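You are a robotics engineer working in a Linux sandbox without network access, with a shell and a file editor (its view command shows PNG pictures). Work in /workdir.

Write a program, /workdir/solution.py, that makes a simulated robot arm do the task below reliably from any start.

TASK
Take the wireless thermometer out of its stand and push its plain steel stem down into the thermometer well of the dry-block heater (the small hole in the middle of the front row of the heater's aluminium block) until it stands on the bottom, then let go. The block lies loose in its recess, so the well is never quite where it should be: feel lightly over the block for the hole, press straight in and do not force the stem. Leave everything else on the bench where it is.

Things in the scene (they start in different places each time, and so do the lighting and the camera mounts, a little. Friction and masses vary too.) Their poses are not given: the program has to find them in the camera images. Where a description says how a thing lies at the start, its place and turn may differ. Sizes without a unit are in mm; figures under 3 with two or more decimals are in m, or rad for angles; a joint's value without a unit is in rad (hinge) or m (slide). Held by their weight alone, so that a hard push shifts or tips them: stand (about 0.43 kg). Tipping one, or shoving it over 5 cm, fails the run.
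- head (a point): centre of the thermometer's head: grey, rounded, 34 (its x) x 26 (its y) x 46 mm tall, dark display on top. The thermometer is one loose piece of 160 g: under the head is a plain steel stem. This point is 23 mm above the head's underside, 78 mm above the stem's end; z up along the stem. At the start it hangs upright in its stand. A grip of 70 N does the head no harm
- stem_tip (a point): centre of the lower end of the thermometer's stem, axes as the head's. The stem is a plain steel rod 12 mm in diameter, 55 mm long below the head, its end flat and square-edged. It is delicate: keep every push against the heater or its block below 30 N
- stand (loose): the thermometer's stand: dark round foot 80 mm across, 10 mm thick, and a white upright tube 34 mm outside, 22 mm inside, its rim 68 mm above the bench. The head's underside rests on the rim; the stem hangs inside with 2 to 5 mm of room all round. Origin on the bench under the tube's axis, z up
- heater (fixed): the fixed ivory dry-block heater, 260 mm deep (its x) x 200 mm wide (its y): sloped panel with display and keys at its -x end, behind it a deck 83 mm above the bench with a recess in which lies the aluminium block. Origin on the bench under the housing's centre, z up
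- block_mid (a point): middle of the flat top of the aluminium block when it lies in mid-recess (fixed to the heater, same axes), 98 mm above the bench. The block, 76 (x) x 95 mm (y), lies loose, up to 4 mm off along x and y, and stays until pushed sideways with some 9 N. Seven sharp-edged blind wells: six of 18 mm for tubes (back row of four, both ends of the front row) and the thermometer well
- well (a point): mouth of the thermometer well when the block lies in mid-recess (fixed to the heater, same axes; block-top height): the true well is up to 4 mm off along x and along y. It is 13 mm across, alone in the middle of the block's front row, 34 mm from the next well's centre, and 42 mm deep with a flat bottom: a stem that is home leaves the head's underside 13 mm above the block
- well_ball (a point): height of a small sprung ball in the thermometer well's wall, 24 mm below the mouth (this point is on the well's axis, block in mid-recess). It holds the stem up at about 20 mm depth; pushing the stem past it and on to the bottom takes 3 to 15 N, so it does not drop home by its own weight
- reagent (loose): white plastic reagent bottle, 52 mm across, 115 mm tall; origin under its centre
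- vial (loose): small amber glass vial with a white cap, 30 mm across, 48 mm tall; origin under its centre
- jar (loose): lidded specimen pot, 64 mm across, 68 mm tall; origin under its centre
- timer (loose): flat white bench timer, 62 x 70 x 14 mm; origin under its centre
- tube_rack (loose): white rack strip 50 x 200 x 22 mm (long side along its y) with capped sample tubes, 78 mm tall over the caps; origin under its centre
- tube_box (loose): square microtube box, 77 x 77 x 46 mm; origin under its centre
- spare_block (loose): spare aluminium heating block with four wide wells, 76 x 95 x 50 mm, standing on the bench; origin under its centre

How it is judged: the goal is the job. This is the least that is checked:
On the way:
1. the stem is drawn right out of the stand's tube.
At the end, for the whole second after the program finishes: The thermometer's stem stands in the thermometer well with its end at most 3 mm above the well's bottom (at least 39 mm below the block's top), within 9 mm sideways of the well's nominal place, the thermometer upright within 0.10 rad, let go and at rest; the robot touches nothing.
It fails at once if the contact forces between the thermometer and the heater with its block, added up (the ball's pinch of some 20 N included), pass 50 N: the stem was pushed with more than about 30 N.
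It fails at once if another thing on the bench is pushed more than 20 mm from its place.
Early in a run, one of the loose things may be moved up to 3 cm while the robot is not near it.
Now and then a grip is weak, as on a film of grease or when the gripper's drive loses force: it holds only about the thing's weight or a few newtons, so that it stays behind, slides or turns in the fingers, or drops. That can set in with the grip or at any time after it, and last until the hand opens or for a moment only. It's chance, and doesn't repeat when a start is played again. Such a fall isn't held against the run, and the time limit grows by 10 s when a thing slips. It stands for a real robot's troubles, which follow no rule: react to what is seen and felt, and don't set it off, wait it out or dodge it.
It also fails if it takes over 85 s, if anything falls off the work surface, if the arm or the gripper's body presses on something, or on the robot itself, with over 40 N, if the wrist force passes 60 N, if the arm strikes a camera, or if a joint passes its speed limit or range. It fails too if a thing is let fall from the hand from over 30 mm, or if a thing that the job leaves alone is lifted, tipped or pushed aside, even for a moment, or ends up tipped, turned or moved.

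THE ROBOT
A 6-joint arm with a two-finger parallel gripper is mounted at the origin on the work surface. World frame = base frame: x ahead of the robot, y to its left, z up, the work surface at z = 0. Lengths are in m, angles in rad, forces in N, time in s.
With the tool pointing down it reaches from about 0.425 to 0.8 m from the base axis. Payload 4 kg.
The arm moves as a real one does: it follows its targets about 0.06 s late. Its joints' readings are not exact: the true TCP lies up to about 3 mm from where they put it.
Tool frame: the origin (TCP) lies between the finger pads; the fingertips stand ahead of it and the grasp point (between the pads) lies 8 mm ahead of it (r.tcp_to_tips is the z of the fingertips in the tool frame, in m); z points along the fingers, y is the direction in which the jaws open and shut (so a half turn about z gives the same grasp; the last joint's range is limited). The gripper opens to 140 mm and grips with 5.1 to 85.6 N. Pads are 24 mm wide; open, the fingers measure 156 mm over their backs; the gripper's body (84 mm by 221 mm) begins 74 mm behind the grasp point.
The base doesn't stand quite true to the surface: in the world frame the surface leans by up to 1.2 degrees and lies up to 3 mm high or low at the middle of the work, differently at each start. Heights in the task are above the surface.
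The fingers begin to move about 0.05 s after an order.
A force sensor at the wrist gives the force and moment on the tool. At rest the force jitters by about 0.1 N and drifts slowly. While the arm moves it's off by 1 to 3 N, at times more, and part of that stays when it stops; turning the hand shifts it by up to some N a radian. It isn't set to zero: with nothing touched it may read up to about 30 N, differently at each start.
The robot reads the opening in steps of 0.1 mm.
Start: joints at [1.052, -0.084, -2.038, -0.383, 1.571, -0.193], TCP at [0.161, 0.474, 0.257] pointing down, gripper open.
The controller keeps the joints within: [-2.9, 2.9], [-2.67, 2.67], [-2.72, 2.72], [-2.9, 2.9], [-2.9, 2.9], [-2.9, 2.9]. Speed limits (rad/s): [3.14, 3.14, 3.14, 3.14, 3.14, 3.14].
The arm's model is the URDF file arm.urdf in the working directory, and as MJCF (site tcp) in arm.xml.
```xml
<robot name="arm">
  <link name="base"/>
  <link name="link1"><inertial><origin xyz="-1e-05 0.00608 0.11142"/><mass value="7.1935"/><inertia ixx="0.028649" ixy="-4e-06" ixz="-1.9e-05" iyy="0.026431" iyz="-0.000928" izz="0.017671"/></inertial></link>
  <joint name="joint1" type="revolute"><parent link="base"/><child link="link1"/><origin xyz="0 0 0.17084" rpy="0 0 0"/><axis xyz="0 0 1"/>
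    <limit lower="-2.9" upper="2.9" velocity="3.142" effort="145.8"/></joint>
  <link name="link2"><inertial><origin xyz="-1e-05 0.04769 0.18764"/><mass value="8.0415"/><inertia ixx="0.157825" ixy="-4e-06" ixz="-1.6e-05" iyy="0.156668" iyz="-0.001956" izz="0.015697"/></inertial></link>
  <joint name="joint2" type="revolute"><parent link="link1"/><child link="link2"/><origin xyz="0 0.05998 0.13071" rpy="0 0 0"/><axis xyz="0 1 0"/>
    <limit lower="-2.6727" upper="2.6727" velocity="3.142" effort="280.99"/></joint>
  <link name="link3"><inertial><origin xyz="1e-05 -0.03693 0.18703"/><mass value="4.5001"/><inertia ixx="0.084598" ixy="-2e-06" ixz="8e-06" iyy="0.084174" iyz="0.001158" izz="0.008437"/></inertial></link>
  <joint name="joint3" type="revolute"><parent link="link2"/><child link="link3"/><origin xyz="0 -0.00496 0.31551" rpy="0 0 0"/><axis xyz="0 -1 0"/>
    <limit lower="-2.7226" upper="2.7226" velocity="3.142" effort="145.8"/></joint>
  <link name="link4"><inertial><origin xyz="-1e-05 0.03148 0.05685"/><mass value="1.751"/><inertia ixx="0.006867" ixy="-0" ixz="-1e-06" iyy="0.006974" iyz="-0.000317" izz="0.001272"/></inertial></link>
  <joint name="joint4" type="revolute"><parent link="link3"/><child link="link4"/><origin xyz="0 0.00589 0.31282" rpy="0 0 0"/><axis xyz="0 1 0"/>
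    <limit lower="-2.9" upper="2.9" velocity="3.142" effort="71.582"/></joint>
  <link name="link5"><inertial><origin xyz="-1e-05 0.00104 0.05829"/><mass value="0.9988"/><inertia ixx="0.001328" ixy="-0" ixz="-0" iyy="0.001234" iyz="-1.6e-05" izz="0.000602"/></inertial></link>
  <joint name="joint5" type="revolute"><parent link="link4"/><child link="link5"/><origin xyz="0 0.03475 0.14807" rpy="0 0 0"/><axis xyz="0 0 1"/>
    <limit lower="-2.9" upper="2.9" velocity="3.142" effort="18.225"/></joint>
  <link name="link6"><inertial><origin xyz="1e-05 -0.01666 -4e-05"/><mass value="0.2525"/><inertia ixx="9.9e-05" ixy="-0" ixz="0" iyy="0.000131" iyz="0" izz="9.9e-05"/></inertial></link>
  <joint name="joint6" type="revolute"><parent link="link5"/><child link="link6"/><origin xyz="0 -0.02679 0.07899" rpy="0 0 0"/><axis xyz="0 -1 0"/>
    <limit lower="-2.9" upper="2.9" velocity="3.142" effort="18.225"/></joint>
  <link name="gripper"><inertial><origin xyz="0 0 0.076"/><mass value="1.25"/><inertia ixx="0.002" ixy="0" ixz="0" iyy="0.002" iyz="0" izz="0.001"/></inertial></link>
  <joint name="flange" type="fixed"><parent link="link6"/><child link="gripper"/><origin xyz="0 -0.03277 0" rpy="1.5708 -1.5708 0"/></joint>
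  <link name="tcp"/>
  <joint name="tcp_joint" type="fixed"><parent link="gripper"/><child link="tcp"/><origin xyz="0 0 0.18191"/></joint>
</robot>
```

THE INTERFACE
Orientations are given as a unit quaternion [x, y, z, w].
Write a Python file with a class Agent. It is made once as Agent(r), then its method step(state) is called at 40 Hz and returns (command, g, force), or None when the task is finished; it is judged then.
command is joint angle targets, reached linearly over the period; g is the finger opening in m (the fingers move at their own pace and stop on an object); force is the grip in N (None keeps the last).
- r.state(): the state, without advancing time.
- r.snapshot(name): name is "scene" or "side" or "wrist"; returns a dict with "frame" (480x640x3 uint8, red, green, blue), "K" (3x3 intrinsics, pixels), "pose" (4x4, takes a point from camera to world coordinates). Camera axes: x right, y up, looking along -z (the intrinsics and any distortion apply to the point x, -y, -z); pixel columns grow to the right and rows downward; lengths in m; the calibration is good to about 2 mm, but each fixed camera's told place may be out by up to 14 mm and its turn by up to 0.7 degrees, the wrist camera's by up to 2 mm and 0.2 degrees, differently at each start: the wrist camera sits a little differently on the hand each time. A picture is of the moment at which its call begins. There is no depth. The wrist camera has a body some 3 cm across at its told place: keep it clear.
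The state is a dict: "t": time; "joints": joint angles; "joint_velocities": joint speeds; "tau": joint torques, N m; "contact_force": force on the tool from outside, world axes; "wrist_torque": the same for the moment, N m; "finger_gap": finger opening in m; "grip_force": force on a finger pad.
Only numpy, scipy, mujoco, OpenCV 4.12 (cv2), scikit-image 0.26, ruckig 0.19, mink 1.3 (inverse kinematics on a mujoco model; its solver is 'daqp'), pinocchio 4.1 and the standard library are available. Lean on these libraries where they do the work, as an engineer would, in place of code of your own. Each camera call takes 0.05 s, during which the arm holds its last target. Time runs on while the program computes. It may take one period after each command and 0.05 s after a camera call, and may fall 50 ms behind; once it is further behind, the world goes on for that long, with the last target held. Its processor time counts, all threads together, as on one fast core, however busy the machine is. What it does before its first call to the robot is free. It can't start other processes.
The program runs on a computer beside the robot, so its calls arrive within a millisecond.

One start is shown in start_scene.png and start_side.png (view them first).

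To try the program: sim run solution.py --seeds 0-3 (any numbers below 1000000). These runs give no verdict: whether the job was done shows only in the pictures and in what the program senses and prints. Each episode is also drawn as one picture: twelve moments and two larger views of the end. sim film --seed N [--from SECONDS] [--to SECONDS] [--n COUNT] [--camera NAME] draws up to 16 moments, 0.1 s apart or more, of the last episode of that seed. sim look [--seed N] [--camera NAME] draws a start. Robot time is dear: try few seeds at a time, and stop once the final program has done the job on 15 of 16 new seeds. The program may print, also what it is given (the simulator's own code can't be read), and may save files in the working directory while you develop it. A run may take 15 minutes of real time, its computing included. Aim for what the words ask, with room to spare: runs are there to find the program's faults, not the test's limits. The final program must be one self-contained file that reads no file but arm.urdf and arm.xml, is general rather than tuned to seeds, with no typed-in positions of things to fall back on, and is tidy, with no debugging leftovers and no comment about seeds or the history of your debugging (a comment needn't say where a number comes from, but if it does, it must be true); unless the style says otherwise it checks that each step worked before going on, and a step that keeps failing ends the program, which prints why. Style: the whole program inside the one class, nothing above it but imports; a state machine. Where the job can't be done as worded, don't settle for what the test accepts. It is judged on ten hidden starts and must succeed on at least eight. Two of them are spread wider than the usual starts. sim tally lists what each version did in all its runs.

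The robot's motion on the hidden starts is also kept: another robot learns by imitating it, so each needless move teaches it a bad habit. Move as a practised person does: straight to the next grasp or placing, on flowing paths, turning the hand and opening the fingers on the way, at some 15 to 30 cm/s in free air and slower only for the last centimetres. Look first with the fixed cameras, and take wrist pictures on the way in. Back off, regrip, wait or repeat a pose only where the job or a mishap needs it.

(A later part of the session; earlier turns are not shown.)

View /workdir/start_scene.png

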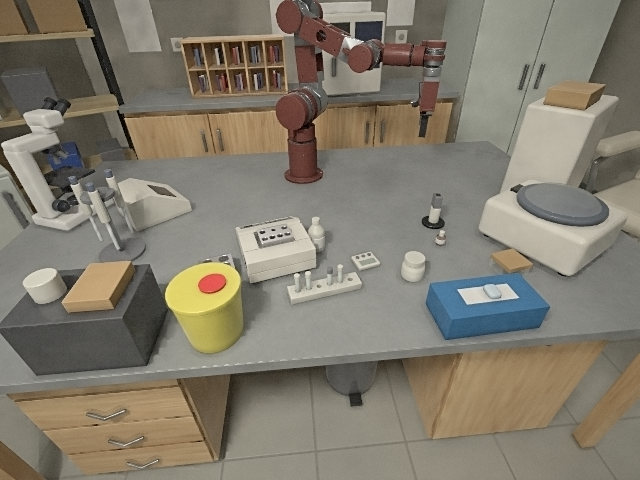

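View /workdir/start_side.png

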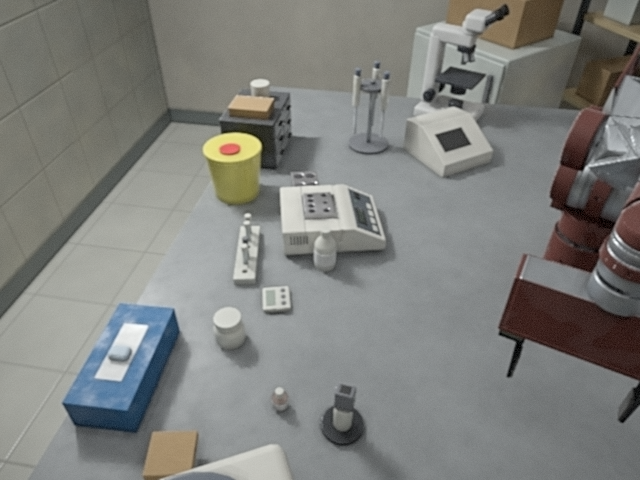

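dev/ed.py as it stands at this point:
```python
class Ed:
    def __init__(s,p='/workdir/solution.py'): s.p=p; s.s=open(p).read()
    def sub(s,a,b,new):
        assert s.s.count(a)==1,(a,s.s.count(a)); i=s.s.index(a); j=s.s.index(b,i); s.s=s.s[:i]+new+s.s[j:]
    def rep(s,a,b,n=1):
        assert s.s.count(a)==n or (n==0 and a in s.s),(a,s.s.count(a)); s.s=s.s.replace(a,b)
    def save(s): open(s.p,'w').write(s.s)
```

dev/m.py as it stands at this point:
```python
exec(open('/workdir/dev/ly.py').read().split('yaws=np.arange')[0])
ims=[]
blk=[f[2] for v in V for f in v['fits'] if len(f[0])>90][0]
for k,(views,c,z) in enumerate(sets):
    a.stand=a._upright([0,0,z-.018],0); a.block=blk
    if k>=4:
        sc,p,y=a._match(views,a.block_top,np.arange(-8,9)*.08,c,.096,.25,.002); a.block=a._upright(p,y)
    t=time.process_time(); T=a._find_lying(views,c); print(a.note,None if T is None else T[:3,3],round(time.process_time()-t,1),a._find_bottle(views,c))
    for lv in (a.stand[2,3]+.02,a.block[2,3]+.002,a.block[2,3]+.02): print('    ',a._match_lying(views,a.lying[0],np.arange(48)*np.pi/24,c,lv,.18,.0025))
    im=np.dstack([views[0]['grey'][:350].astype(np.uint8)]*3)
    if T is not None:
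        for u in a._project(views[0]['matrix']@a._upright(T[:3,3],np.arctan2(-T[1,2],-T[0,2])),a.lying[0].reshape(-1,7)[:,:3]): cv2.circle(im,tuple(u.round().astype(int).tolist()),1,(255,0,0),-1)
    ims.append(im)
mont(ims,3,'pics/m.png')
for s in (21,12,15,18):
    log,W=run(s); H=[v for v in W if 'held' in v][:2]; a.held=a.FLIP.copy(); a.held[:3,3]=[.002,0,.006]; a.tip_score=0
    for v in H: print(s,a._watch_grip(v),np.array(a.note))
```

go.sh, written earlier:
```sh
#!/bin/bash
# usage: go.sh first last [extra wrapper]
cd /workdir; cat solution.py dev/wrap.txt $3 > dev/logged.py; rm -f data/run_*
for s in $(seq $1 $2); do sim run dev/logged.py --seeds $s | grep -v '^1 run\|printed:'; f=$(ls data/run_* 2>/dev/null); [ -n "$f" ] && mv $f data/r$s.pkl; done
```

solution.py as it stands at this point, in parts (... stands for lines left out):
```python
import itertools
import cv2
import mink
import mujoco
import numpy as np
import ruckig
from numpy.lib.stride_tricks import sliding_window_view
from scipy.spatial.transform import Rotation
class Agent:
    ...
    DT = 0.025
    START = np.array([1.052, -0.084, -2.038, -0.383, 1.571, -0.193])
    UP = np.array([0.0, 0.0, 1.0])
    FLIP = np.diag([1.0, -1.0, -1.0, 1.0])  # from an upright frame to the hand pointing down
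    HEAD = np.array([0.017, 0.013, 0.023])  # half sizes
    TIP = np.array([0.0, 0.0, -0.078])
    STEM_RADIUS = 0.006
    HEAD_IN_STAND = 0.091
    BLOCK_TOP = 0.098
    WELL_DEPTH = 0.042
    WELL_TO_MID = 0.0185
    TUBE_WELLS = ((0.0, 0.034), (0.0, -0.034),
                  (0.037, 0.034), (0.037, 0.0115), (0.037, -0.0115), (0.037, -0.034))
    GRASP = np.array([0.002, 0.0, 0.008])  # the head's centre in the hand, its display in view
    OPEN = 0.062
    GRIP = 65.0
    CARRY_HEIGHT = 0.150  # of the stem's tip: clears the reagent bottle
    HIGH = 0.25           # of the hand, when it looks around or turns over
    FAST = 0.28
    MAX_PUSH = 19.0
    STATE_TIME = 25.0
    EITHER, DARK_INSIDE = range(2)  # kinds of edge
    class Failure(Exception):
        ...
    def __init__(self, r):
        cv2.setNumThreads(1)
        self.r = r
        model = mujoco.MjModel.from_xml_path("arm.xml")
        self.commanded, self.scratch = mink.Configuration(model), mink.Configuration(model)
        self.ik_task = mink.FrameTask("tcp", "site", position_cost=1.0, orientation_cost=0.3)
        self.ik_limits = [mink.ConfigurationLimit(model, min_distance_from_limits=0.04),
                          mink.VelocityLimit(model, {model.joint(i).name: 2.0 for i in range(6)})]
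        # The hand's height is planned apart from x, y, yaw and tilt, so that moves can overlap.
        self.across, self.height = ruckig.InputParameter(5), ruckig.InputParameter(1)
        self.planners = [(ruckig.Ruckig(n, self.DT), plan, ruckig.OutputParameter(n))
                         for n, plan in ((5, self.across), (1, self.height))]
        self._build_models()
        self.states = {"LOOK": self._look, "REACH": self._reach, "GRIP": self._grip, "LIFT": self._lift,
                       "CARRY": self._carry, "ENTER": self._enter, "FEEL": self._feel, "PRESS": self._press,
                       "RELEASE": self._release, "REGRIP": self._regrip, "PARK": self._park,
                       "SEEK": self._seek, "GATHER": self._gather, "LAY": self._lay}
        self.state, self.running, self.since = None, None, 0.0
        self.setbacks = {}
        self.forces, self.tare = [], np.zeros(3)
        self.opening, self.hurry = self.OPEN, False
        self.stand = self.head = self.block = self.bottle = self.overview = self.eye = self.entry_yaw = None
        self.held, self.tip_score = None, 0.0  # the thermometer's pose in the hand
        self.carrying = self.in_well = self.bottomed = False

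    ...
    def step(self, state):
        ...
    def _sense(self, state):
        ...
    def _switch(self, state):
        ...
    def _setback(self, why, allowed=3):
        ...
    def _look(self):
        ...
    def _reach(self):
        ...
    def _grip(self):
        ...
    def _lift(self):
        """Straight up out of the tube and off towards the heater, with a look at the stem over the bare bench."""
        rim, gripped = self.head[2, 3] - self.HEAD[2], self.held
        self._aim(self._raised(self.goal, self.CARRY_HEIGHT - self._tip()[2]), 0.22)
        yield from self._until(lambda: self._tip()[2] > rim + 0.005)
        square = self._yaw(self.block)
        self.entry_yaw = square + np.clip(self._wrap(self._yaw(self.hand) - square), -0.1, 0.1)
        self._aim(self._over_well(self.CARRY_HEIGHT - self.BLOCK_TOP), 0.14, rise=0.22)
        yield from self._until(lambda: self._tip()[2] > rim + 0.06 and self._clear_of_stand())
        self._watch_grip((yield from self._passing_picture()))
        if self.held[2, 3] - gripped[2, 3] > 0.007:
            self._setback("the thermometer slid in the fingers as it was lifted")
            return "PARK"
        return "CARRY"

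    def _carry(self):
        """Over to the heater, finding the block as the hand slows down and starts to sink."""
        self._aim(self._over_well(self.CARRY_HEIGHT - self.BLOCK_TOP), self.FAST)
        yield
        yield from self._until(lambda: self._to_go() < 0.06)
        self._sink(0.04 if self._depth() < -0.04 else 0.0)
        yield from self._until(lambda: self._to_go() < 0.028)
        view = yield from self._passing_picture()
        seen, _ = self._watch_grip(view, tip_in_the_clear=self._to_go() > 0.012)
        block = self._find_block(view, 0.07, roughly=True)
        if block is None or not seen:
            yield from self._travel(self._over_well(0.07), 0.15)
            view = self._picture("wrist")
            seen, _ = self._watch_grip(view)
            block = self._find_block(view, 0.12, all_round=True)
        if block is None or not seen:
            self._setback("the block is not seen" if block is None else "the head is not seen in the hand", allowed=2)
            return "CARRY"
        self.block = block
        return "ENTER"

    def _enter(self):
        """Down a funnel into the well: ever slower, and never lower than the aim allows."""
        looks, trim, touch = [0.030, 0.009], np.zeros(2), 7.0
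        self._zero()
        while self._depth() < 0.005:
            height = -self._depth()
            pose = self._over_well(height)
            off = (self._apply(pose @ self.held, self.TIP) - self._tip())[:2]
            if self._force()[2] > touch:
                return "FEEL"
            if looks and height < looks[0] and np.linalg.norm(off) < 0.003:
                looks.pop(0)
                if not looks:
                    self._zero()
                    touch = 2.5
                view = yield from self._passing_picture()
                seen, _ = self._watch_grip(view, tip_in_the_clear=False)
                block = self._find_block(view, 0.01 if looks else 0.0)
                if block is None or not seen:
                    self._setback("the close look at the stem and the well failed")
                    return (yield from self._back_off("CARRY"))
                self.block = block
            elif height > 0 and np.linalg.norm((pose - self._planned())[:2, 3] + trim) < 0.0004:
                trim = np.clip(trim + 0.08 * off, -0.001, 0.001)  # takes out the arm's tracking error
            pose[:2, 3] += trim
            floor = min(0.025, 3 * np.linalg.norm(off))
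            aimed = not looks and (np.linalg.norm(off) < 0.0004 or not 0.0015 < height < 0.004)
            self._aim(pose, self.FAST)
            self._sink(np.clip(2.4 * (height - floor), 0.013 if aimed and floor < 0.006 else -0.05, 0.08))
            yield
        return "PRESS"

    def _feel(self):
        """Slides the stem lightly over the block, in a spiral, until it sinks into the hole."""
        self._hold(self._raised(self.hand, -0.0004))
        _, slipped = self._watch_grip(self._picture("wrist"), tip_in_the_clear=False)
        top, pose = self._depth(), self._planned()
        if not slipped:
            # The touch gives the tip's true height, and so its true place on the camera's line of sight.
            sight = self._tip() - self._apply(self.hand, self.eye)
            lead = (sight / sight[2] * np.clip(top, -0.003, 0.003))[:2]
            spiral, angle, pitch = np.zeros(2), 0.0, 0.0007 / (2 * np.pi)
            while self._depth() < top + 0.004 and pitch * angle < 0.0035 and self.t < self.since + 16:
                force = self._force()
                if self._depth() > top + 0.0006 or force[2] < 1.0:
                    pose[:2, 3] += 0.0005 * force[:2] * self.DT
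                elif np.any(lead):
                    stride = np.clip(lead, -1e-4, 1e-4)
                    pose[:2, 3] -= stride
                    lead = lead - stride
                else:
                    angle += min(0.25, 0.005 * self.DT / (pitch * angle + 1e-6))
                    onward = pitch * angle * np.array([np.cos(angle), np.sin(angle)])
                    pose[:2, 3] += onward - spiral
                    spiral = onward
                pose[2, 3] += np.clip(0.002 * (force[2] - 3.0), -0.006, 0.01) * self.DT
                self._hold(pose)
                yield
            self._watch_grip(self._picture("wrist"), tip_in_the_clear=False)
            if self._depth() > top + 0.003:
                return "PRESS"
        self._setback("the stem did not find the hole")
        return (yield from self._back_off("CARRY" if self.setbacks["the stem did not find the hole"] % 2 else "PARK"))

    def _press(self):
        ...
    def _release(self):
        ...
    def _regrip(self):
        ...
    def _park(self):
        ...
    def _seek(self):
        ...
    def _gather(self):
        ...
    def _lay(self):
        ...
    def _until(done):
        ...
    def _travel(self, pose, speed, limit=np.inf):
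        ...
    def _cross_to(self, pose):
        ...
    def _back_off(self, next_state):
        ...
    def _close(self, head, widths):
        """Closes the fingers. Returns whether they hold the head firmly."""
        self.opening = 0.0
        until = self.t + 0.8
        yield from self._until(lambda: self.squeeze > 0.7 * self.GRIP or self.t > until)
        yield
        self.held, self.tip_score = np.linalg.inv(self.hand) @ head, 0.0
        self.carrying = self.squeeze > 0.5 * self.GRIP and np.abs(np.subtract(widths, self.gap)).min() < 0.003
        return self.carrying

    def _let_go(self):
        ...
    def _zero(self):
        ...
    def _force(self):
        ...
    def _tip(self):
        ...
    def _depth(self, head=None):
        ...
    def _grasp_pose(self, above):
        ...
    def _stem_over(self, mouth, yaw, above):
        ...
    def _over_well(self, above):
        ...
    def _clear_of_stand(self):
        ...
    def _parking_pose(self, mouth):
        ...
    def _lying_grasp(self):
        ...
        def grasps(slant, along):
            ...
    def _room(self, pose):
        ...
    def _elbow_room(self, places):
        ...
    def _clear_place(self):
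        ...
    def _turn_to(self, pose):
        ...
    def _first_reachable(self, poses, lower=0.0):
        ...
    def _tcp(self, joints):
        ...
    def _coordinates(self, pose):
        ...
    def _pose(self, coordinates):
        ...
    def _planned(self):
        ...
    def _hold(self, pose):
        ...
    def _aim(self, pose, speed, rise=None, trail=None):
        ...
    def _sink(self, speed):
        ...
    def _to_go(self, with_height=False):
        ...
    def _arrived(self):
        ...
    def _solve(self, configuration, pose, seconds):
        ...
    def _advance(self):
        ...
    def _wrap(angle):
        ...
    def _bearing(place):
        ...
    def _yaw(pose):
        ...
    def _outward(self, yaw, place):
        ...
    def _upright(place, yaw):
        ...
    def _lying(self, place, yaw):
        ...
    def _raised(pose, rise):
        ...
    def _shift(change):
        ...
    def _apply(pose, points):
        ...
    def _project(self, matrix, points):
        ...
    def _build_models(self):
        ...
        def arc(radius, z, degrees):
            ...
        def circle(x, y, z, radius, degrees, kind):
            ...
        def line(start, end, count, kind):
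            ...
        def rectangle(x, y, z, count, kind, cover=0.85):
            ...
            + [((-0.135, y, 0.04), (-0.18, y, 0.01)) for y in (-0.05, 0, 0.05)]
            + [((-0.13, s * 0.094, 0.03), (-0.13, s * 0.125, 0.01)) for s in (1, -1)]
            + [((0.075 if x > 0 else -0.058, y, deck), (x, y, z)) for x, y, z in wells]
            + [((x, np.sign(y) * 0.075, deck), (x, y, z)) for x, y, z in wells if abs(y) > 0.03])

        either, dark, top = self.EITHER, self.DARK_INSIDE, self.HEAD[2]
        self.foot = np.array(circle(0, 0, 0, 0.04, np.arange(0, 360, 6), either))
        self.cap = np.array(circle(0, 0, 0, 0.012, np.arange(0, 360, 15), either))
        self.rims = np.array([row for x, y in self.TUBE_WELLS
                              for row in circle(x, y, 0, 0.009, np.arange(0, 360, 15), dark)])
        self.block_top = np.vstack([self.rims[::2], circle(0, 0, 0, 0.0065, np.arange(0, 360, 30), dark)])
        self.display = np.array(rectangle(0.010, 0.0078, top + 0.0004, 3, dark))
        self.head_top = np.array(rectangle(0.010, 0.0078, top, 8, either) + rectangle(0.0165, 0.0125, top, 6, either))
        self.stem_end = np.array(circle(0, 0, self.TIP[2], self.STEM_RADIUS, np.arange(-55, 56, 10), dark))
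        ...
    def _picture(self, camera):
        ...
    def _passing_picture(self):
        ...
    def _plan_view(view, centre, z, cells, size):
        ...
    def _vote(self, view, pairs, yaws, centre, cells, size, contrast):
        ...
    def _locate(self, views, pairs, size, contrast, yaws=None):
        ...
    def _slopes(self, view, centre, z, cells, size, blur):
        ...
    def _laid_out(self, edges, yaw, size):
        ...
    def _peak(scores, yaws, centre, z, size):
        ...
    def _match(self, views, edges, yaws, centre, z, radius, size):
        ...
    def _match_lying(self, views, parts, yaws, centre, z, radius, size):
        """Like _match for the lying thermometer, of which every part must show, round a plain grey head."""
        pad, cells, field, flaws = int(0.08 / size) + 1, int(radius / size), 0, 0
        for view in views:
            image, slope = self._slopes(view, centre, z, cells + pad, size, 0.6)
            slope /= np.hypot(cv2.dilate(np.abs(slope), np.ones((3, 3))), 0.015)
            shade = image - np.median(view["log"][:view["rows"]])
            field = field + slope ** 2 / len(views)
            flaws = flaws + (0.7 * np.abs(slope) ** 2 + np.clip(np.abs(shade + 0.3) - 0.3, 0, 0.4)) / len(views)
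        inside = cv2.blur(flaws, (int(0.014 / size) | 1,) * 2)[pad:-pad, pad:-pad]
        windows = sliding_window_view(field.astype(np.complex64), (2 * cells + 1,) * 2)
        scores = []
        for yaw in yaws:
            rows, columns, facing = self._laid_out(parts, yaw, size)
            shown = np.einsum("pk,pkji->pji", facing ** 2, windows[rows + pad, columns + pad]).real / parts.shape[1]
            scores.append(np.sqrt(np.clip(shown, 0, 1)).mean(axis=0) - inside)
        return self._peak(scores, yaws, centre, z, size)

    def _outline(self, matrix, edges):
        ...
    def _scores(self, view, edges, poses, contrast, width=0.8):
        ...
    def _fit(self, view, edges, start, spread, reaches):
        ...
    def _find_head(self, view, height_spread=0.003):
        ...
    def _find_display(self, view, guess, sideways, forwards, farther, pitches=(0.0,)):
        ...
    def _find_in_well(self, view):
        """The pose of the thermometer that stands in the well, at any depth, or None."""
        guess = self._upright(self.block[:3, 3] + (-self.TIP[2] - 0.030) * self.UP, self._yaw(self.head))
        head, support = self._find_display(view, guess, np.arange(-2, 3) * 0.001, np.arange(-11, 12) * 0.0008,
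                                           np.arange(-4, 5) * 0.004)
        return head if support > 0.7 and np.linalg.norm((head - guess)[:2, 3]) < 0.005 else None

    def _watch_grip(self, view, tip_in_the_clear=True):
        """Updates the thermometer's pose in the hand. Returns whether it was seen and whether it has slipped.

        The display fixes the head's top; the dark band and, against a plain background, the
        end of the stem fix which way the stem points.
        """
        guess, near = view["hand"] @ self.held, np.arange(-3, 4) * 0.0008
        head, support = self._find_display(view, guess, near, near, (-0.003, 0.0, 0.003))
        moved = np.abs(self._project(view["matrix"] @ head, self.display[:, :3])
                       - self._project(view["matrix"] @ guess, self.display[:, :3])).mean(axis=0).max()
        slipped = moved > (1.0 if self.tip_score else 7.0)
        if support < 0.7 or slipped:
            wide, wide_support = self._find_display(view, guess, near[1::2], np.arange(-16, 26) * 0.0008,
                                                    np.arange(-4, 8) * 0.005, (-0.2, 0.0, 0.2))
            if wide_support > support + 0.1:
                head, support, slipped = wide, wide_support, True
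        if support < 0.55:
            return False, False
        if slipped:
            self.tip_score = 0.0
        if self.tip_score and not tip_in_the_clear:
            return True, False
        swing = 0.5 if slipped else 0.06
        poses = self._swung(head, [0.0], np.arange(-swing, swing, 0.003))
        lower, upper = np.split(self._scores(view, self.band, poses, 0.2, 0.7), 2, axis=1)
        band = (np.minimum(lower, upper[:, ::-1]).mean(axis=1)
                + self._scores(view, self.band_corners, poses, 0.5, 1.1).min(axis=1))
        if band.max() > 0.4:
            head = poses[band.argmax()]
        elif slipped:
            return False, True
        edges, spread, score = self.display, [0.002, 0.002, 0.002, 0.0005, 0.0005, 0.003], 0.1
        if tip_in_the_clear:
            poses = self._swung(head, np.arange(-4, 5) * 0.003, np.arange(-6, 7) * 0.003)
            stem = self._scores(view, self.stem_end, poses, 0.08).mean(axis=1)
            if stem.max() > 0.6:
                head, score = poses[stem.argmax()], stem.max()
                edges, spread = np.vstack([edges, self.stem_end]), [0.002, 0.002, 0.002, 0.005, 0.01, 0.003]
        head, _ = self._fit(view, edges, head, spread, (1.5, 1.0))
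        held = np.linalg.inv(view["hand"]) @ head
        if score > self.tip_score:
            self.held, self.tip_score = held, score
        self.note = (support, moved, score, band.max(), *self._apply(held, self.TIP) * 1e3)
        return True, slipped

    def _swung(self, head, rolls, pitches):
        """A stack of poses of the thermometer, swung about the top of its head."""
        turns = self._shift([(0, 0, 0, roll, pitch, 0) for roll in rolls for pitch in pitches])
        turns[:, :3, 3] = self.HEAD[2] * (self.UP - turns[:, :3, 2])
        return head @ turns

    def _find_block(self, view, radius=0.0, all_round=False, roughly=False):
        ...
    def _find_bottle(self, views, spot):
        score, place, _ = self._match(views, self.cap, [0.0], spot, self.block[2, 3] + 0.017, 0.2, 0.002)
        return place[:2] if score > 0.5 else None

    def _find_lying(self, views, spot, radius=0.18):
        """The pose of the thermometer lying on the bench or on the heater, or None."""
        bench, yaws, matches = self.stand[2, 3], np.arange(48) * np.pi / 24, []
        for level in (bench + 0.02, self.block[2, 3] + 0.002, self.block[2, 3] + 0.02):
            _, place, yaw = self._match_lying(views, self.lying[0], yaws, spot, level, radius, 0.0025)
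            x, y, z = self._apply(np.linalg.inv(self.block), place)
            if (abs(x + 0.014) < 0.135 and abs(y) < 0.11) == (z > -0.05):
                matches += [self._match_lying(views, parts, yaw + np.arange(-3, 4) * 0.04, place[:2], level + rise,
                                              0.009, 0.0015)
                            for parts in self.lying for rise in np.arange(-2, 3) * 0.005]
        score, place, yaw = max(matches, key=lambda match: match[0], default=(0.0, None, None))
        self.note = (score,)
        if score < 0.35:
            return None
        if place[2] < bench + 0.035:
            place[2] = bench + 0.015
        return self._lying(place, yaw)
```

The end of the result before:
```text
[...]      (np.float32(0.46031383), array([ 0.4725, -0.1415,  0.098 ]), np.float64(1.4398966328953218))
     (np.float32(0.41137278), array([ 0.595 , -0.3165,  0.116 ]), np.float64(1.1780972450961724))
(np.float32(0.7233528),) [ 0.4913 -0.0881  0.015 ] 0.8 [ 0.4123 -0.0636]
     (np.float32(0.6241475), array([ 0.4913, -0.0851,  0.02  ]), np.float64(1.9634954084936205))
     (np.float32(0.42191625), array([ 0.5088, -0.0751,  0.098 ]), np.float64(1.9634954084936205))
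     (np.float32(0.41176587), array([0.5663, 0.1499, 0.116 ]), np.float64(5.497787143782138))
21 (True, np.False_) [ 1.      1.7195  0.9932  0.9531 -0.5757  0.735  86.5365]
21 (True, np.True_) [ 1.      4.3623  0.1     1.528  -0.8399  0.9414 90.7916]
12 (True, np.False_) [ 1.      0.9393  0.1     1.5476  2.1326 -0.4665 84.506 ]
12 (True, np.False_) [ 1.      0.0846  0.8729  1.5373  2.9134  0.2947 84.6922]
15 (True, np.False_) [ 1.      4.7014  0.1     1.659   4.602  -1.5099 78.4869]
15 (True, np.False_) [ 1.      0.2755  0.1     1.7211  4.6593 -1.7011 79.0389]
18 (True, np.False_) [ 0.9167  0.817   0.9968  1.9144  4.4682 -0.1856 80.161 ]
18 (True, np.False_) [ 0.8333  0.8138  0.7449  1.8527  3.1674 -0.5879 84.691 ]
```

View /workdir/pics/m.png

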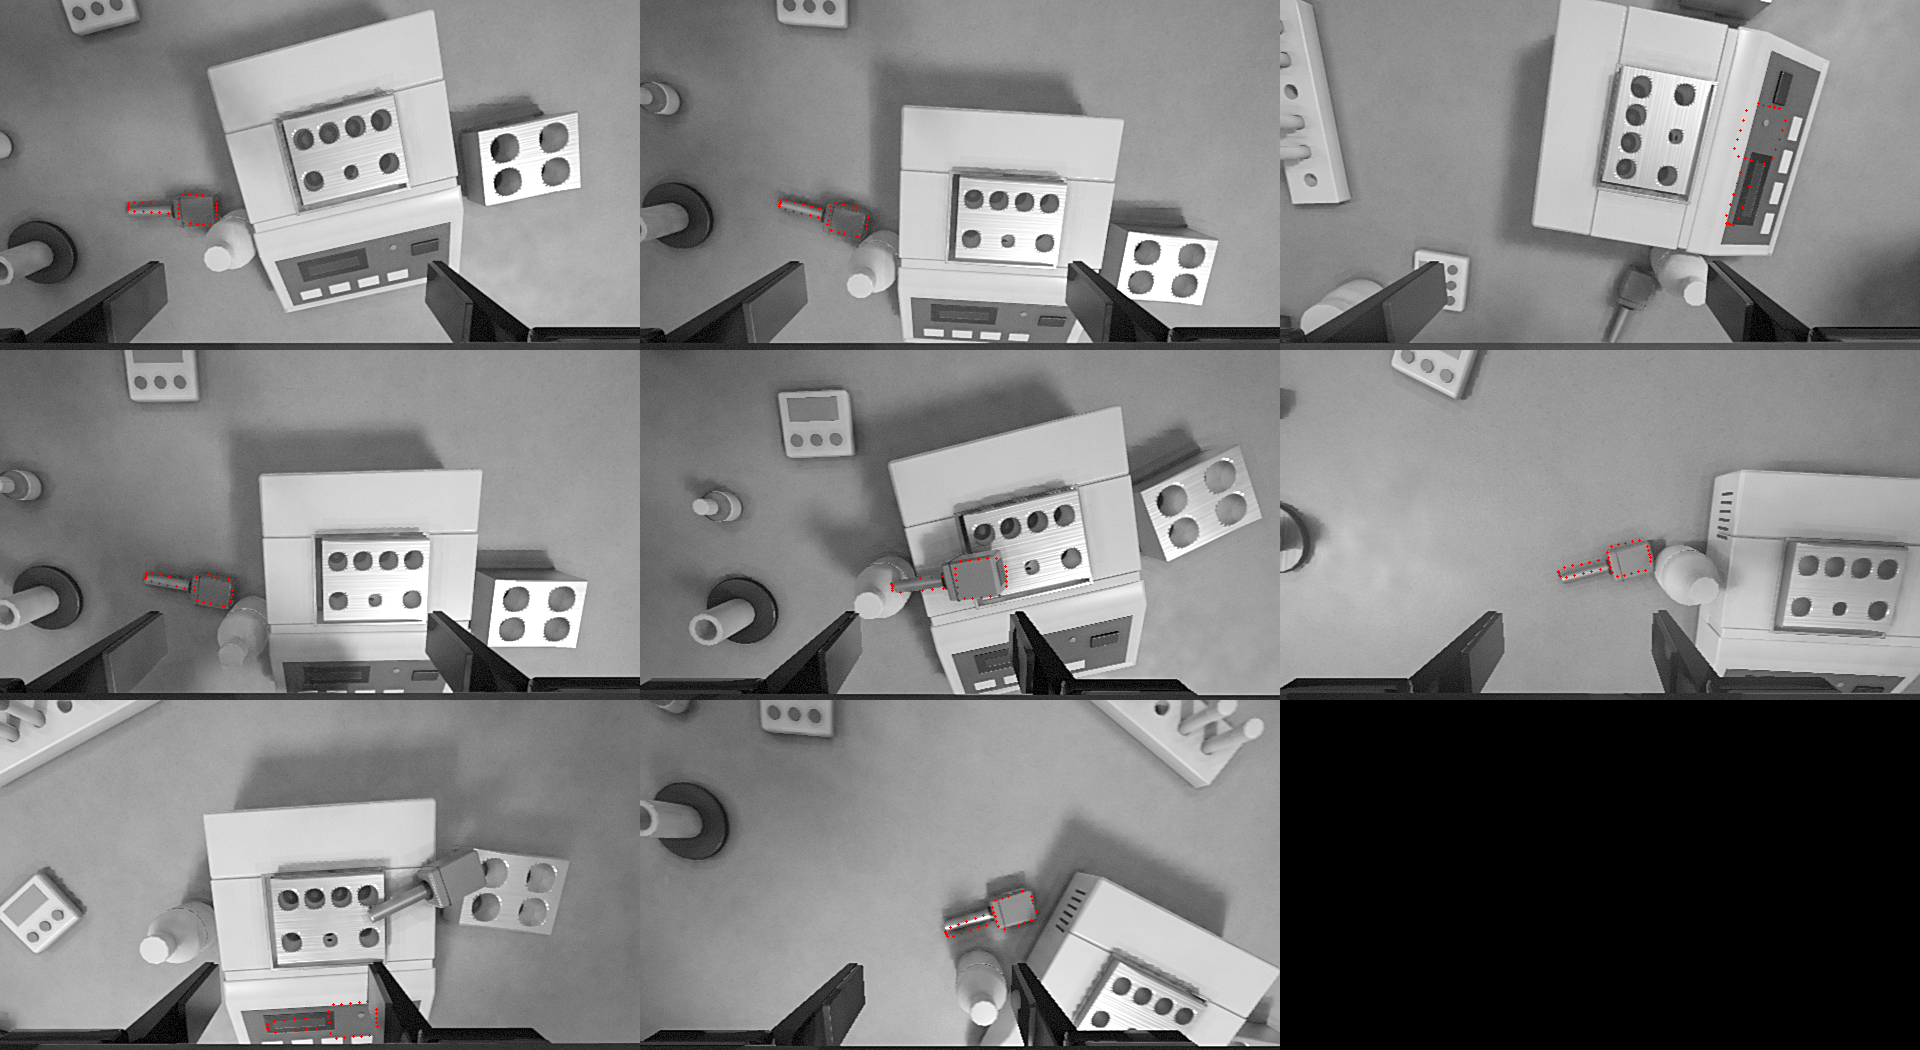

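```bash
cd /workdir; cat > dev/p.py <<'E'
from ed import *
e=Ed()
e.rep('''[pad:-pad, pad:-pad]
''','''[pad:-pad, pad:-pad]
        # It can rest on the heater's deck or on the bench beside the heater, but not on the sloped panel.
        rows, columns = np.mgrid[-cells:cells + 1, -cells:cells + 1] * size
        places = np.dstack([centre[0] + columns, centre[1] + rows, np.full_like(rows, z)])
        x, y, rise = np.moveaxis(self._apply(np.linalg.inv(self.block), places), 2, 0)
        on_deck, beside = (np.abs(x - 0.03) < 0.085) & (np.abs(y) < 0.105), (np.abs(x + 0.014) > 0.135) | (np.abs(y) > 0.105)
        inside += ~np.where(rise > -0.05, on_deck, beside)
''')
e.sub("            x, y, z = self._apply(np.linalg.inv(self.block), place)\n","        self.note = (score,)",'''            matches += [self._match_lying(views, parts, yaw + np.arange(-3, 4) * 0.04, place[:2], level + rise, 0.009, 0.0015)
                        for parts in self.lying for rise in np.arange(-2, 3) * 0.005]
        score, place, yaw = max(matches, key=lambda match: match[0])
''')
e.rep("if score < 0.35:\n            return None\n        if place","if score < 0.42:\n            return None\n        if place")
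e.rep("self.cap = np.array(circle(0, 0, 0, 0.012, np.arange(0, 360, 15), either))",
      "self.cap = np.array(circle(0, 0, 0, 0.012, np.arange(0, 360, 15), dark)) * [1, 1, 1, -1, -1, 1, 1]  # light inside")
e.rep("return place[:2] if score > 0.5 else None","return place[:2] if score > 0.35 else None")
e.sub("    def _watch_grip(","    def _swung(",'''    def _watch_grip(self, view, tip_in_the_clear=False):
        """Updates the thermometer's pose in the hand. Returns whether it was seen and whether it has slipped.

        The display fixes the head's top, averaged over the pictures since the last slip. The
        clearest of those pictures fixes the line of sight on which the stem's tip lies.
        """
        guess, top, near = view["hand"] @ self.held, self.HEAD[2] * self.UP, np.arange(-3, 4) * 0.0008
        head, support = self._find_display(view, guess, near, near, (-0.003, 0.0, 0.003))
        moved = self._project(view["matrix"] @ head, top) - self._project(view["matrix"] @ guess, top)
        slipped = np.linalg.norm(moved) > (1.0 if self.tops else 7.0)
        if support < 0.7 or slipped:
            wide, wide_support = self._find_display(view, guess, near[1::2], np.arange(-16, 26) * 0.0008,
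                                                    np.arange(-4, 8) * 0.005, (-0.2, 0.0, 0.2))
            if wide_support > support + 0.1:
                head, support, slipped = wide, wide_support, True
        if support < 0.55:
            return False, False
        if slipped or not self.tops:
            self.tops, self.tip_clarity = [], 0.0
        to_hand = np.linalg.inv(view["hand"])
        if tip_in_the_clear or not self.tip_clarity:
            head, clarity = self._find_stem(view, head, 0.5 if slipped else 0.06, tip_in_the_clear)
            if slipped and not clarity:
                return False, True
            if clarity >= self.tip_clarity:
                self.held, self.tip_clarity = to_hand @ head, clarity
        self.tops.append(self._apply(to_hand @ head, top))
        place, length = np.mean(self.tops, axis=0), np.linalg.norm(top - self.TIP)
        sight = self._apply(self.held, self.TIP) - self.eye
        sight /= np.linalg.norm(sight)
        abreast = self.eye + sight * (sight @ (place - self.eye))
        tip = abreast + sight * np.sqrt(length ** 2 - np.sum((place - abreast) ** 2))
        rotation = Rotation.align_vectors(place - tip, self.held[:3, 2])[0].as_matrix() @ self.held[:3, :3]
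        self.held = np.block([[rotation, (tip - rotation @ self.TIP)[:, None]], [np.zeros(3), 1.0]])
        self.note = (support, np.linalg.norm(moved), self.tip_clarity, self.tops[-1][2] * 1e3, *tip * 1e3)
        return True, slipped

    def _find_stem(self, view, head, swing, tip_in_the_clear):
        """Swings a pose about the display until the head's band fits, then the stem's end if it shows.

        Returns the pose and how clear the evidence was, from 0 to 1.
        """
        poses = self._swung(head, [0.0], np.arange(-swing, swing, 0.003))
        lower, upper = np.split(self._scores(view, self.band, poses, 0.2, 0.7), 2, axis=1)
        band = (np.minimum(lower, upper[:, ::-1]).mean(axis=1)
                + self._scores(view, self.band_corners, poses, 0.5, 1.1).min(axis=1))
        head, clarity = (poses[band.argmax()], 0.1) if band.max() > 0.4 else (head, 0.0)
        edges, spread = self.display, [0.002, 0.002, 0.002, 0.0005, 0.0005, 0.003]
        if tip_in_the_clear and (clarity or swing < 0.1):
            poses = self._swung(head, np.arange(-4, 5) * 0.003, np.arange(-6, 7) * 0.003)
            stem = self._scores(view, self.stem_end, poses, 0.08).mean(axis=1)
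            if stem.max() > 0.6:
                head, clarity = poses[stem.argmax()], stem.max()
                edges, spread = np.vstack([edges, self.stem_end]), [0.002, 0.002, 0.002, 0.005, 0.01, 0.003]
        return self._fit(view, edges, head, spread, (1.5, 1.0))[0], clarity

''')
e.rep(", tip_in_the_clear=False)",")",0)
e.rep("def _watch_grip(self, view):","def _watch_grip(self, view, tip_in_the_clear=False):")
e.rep("self._watch_grip((yield from self._passing_picture()))","self._watch_grip((yield from self._passing_picture()), tip_in_the_clear=True)")
e.rep('''            seen, _ = self._watch_grip(view)
            block = self._find_block(view, 0.12''','''            seen, _ = self._watch_grip(view, tip_in_the_clear=True)
            block = self._find_block(view, 0.12''')
e.rep("self.held, self.tip_score = None, 0.0  # the thermometer's pose in the hand","self.held, self.tops, self.tip_clarity = None, [], 0.0  # the thermometer's pose in the hand, and its evidence")
e.rep("self.held, self.tip_score = np.linalg.inv(self.hand) @ head, 0.0","self.held, self.tops = np.linalg.inv(self.hand) @ head, []")
e.save()
E
python dev/p.py; grep -n "tip_score\|_watch_grip" solution.py; python dev/m.py | grep -v '^    '
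cat > dev/f.sh <<'E'
#!/bin/bash
cd /workdir; echo "$2" > dev/fault.json; dev/go.sh $1 $1 dev/fault.txt
E
chmod +x dev/f.sh; dev/f.sh 20 '{"state":"CARRY","when":"s._to_go()<0.36","n":10,"gap":0.03}' | grep -v ' block\| head '
```

```text
189:        self._watch_grip((yield from self._passing_picture()), tip_in_the_clear=True)
203:        seen, _ = self._watch_grip(view, tip_in_the_clear=self._to_go() > 0.012)
208:            seen, _ = self._watch_grip(view, tip_in_the_clear=True)
232:                seen, _ = self._watch_grip(view)
251:        _, slipped = self._watch_grip(self._picture("wrist"))
274:            self._watch_grip(self._picture("wrist"))
291:                seen, slipped = self._watch_grip(self._picture("wrist"))
1021:    def _watch_grip(self, view, tip_in_the_clear=False):
(np.float32(0.48886278),) [0.425  0.1585 0.009 ] 1.1 [0.388 0.114]
(np.float32(0.536687),) [0.4255 0.157  0.009 ] 0.8 [0.388 0.114]
(np.float32(0.32974058),) None 0.9 [0.39  0.112]
(np.float32(0.5802999),) [0.4255 0.1585 0.009 ] 0.9 [0.418 0.106]
(np.float32(0.6221059),) [ 0.4881 -0.0143  0.111 ] 0.8 [0.4711 0.0772]
(np.float32(0.74694324),) [ 0.5135 -0.0489  0.015 ] 0.8 [ 0.527  -0.0429]
(np.float32(0.49927974),) [ 0.5795 -0.254   0.106 ] 0.8 [0.584 0.002]
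(np.float32(0.7233528),) [ 0.4913 -0.0881  0.015 ] 0.8 [ 0.4123 -0.0636]
seed 20: ran (13.07 s, 0.4 s of it while the program computed)
  peaks (forces smoothed over 0.04 s; joint_speed as a share of its limit): {'wrist_N': 23.63, 'joint_speed': 0.49}
    0.00 LOOK  gap 140.5 sq 0
    0.12 REACH  gap 140.5 sq 0
    2.65 GRIP  gap 61.9 sq 0
    2.95 LIFT  gap 25.8 sq 65
     4.22 held 10 [ 2.46 -0.31  7.29] axis [-0.66 -0.47] yaw -0.3 sup 1.00 [  1.     1.65   0.98 -15.71   3.35   0.32  85.28] 7ms
    4.22 CARRY  gap 25.8 sq 65
    FAULT 4.225 [419.89 298.48 151.61]
    4.7 s: the thermometer left the fingers
    4.67 SEEK  gap 16.2 sq 0
     lying (array([426.74, 155.6 ,   3.01]), array([ 0.17,  0.99, -0.  ])) (np.float32(0.48221767),) bottle [0.39 0.11] 1.3518040230000001
    6.50 GATHER  gap 140.0 sq 0
    Gave up in LAY at 11.8 s: no clear place is in reach to lay the thermometer down.
    11.78 LAY  gap 34.0 sq 64
seed 20 drawn, picture: /workdir/pics/film_40_20.png
Traceback (most recent call last):
  File "/workdir/dev/m.py", line 17, in <module>
    for v in H: print(s,a._watch_grip(v),np.array(a.note))
                        ~~~~~~~~~~~~~^^^
  File "/workdir/solution.py", line 1049, in _watch_grip
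    sight = self._apply(self.held, self.TIP) - self.eye
            ~~~~~~~~~~~~~~~~~~~~~~~~~~~~~~~~~^~~~~~~~~~
TypeError: unsupported operand type(s) for -: 'float' and 'NoneType'
```

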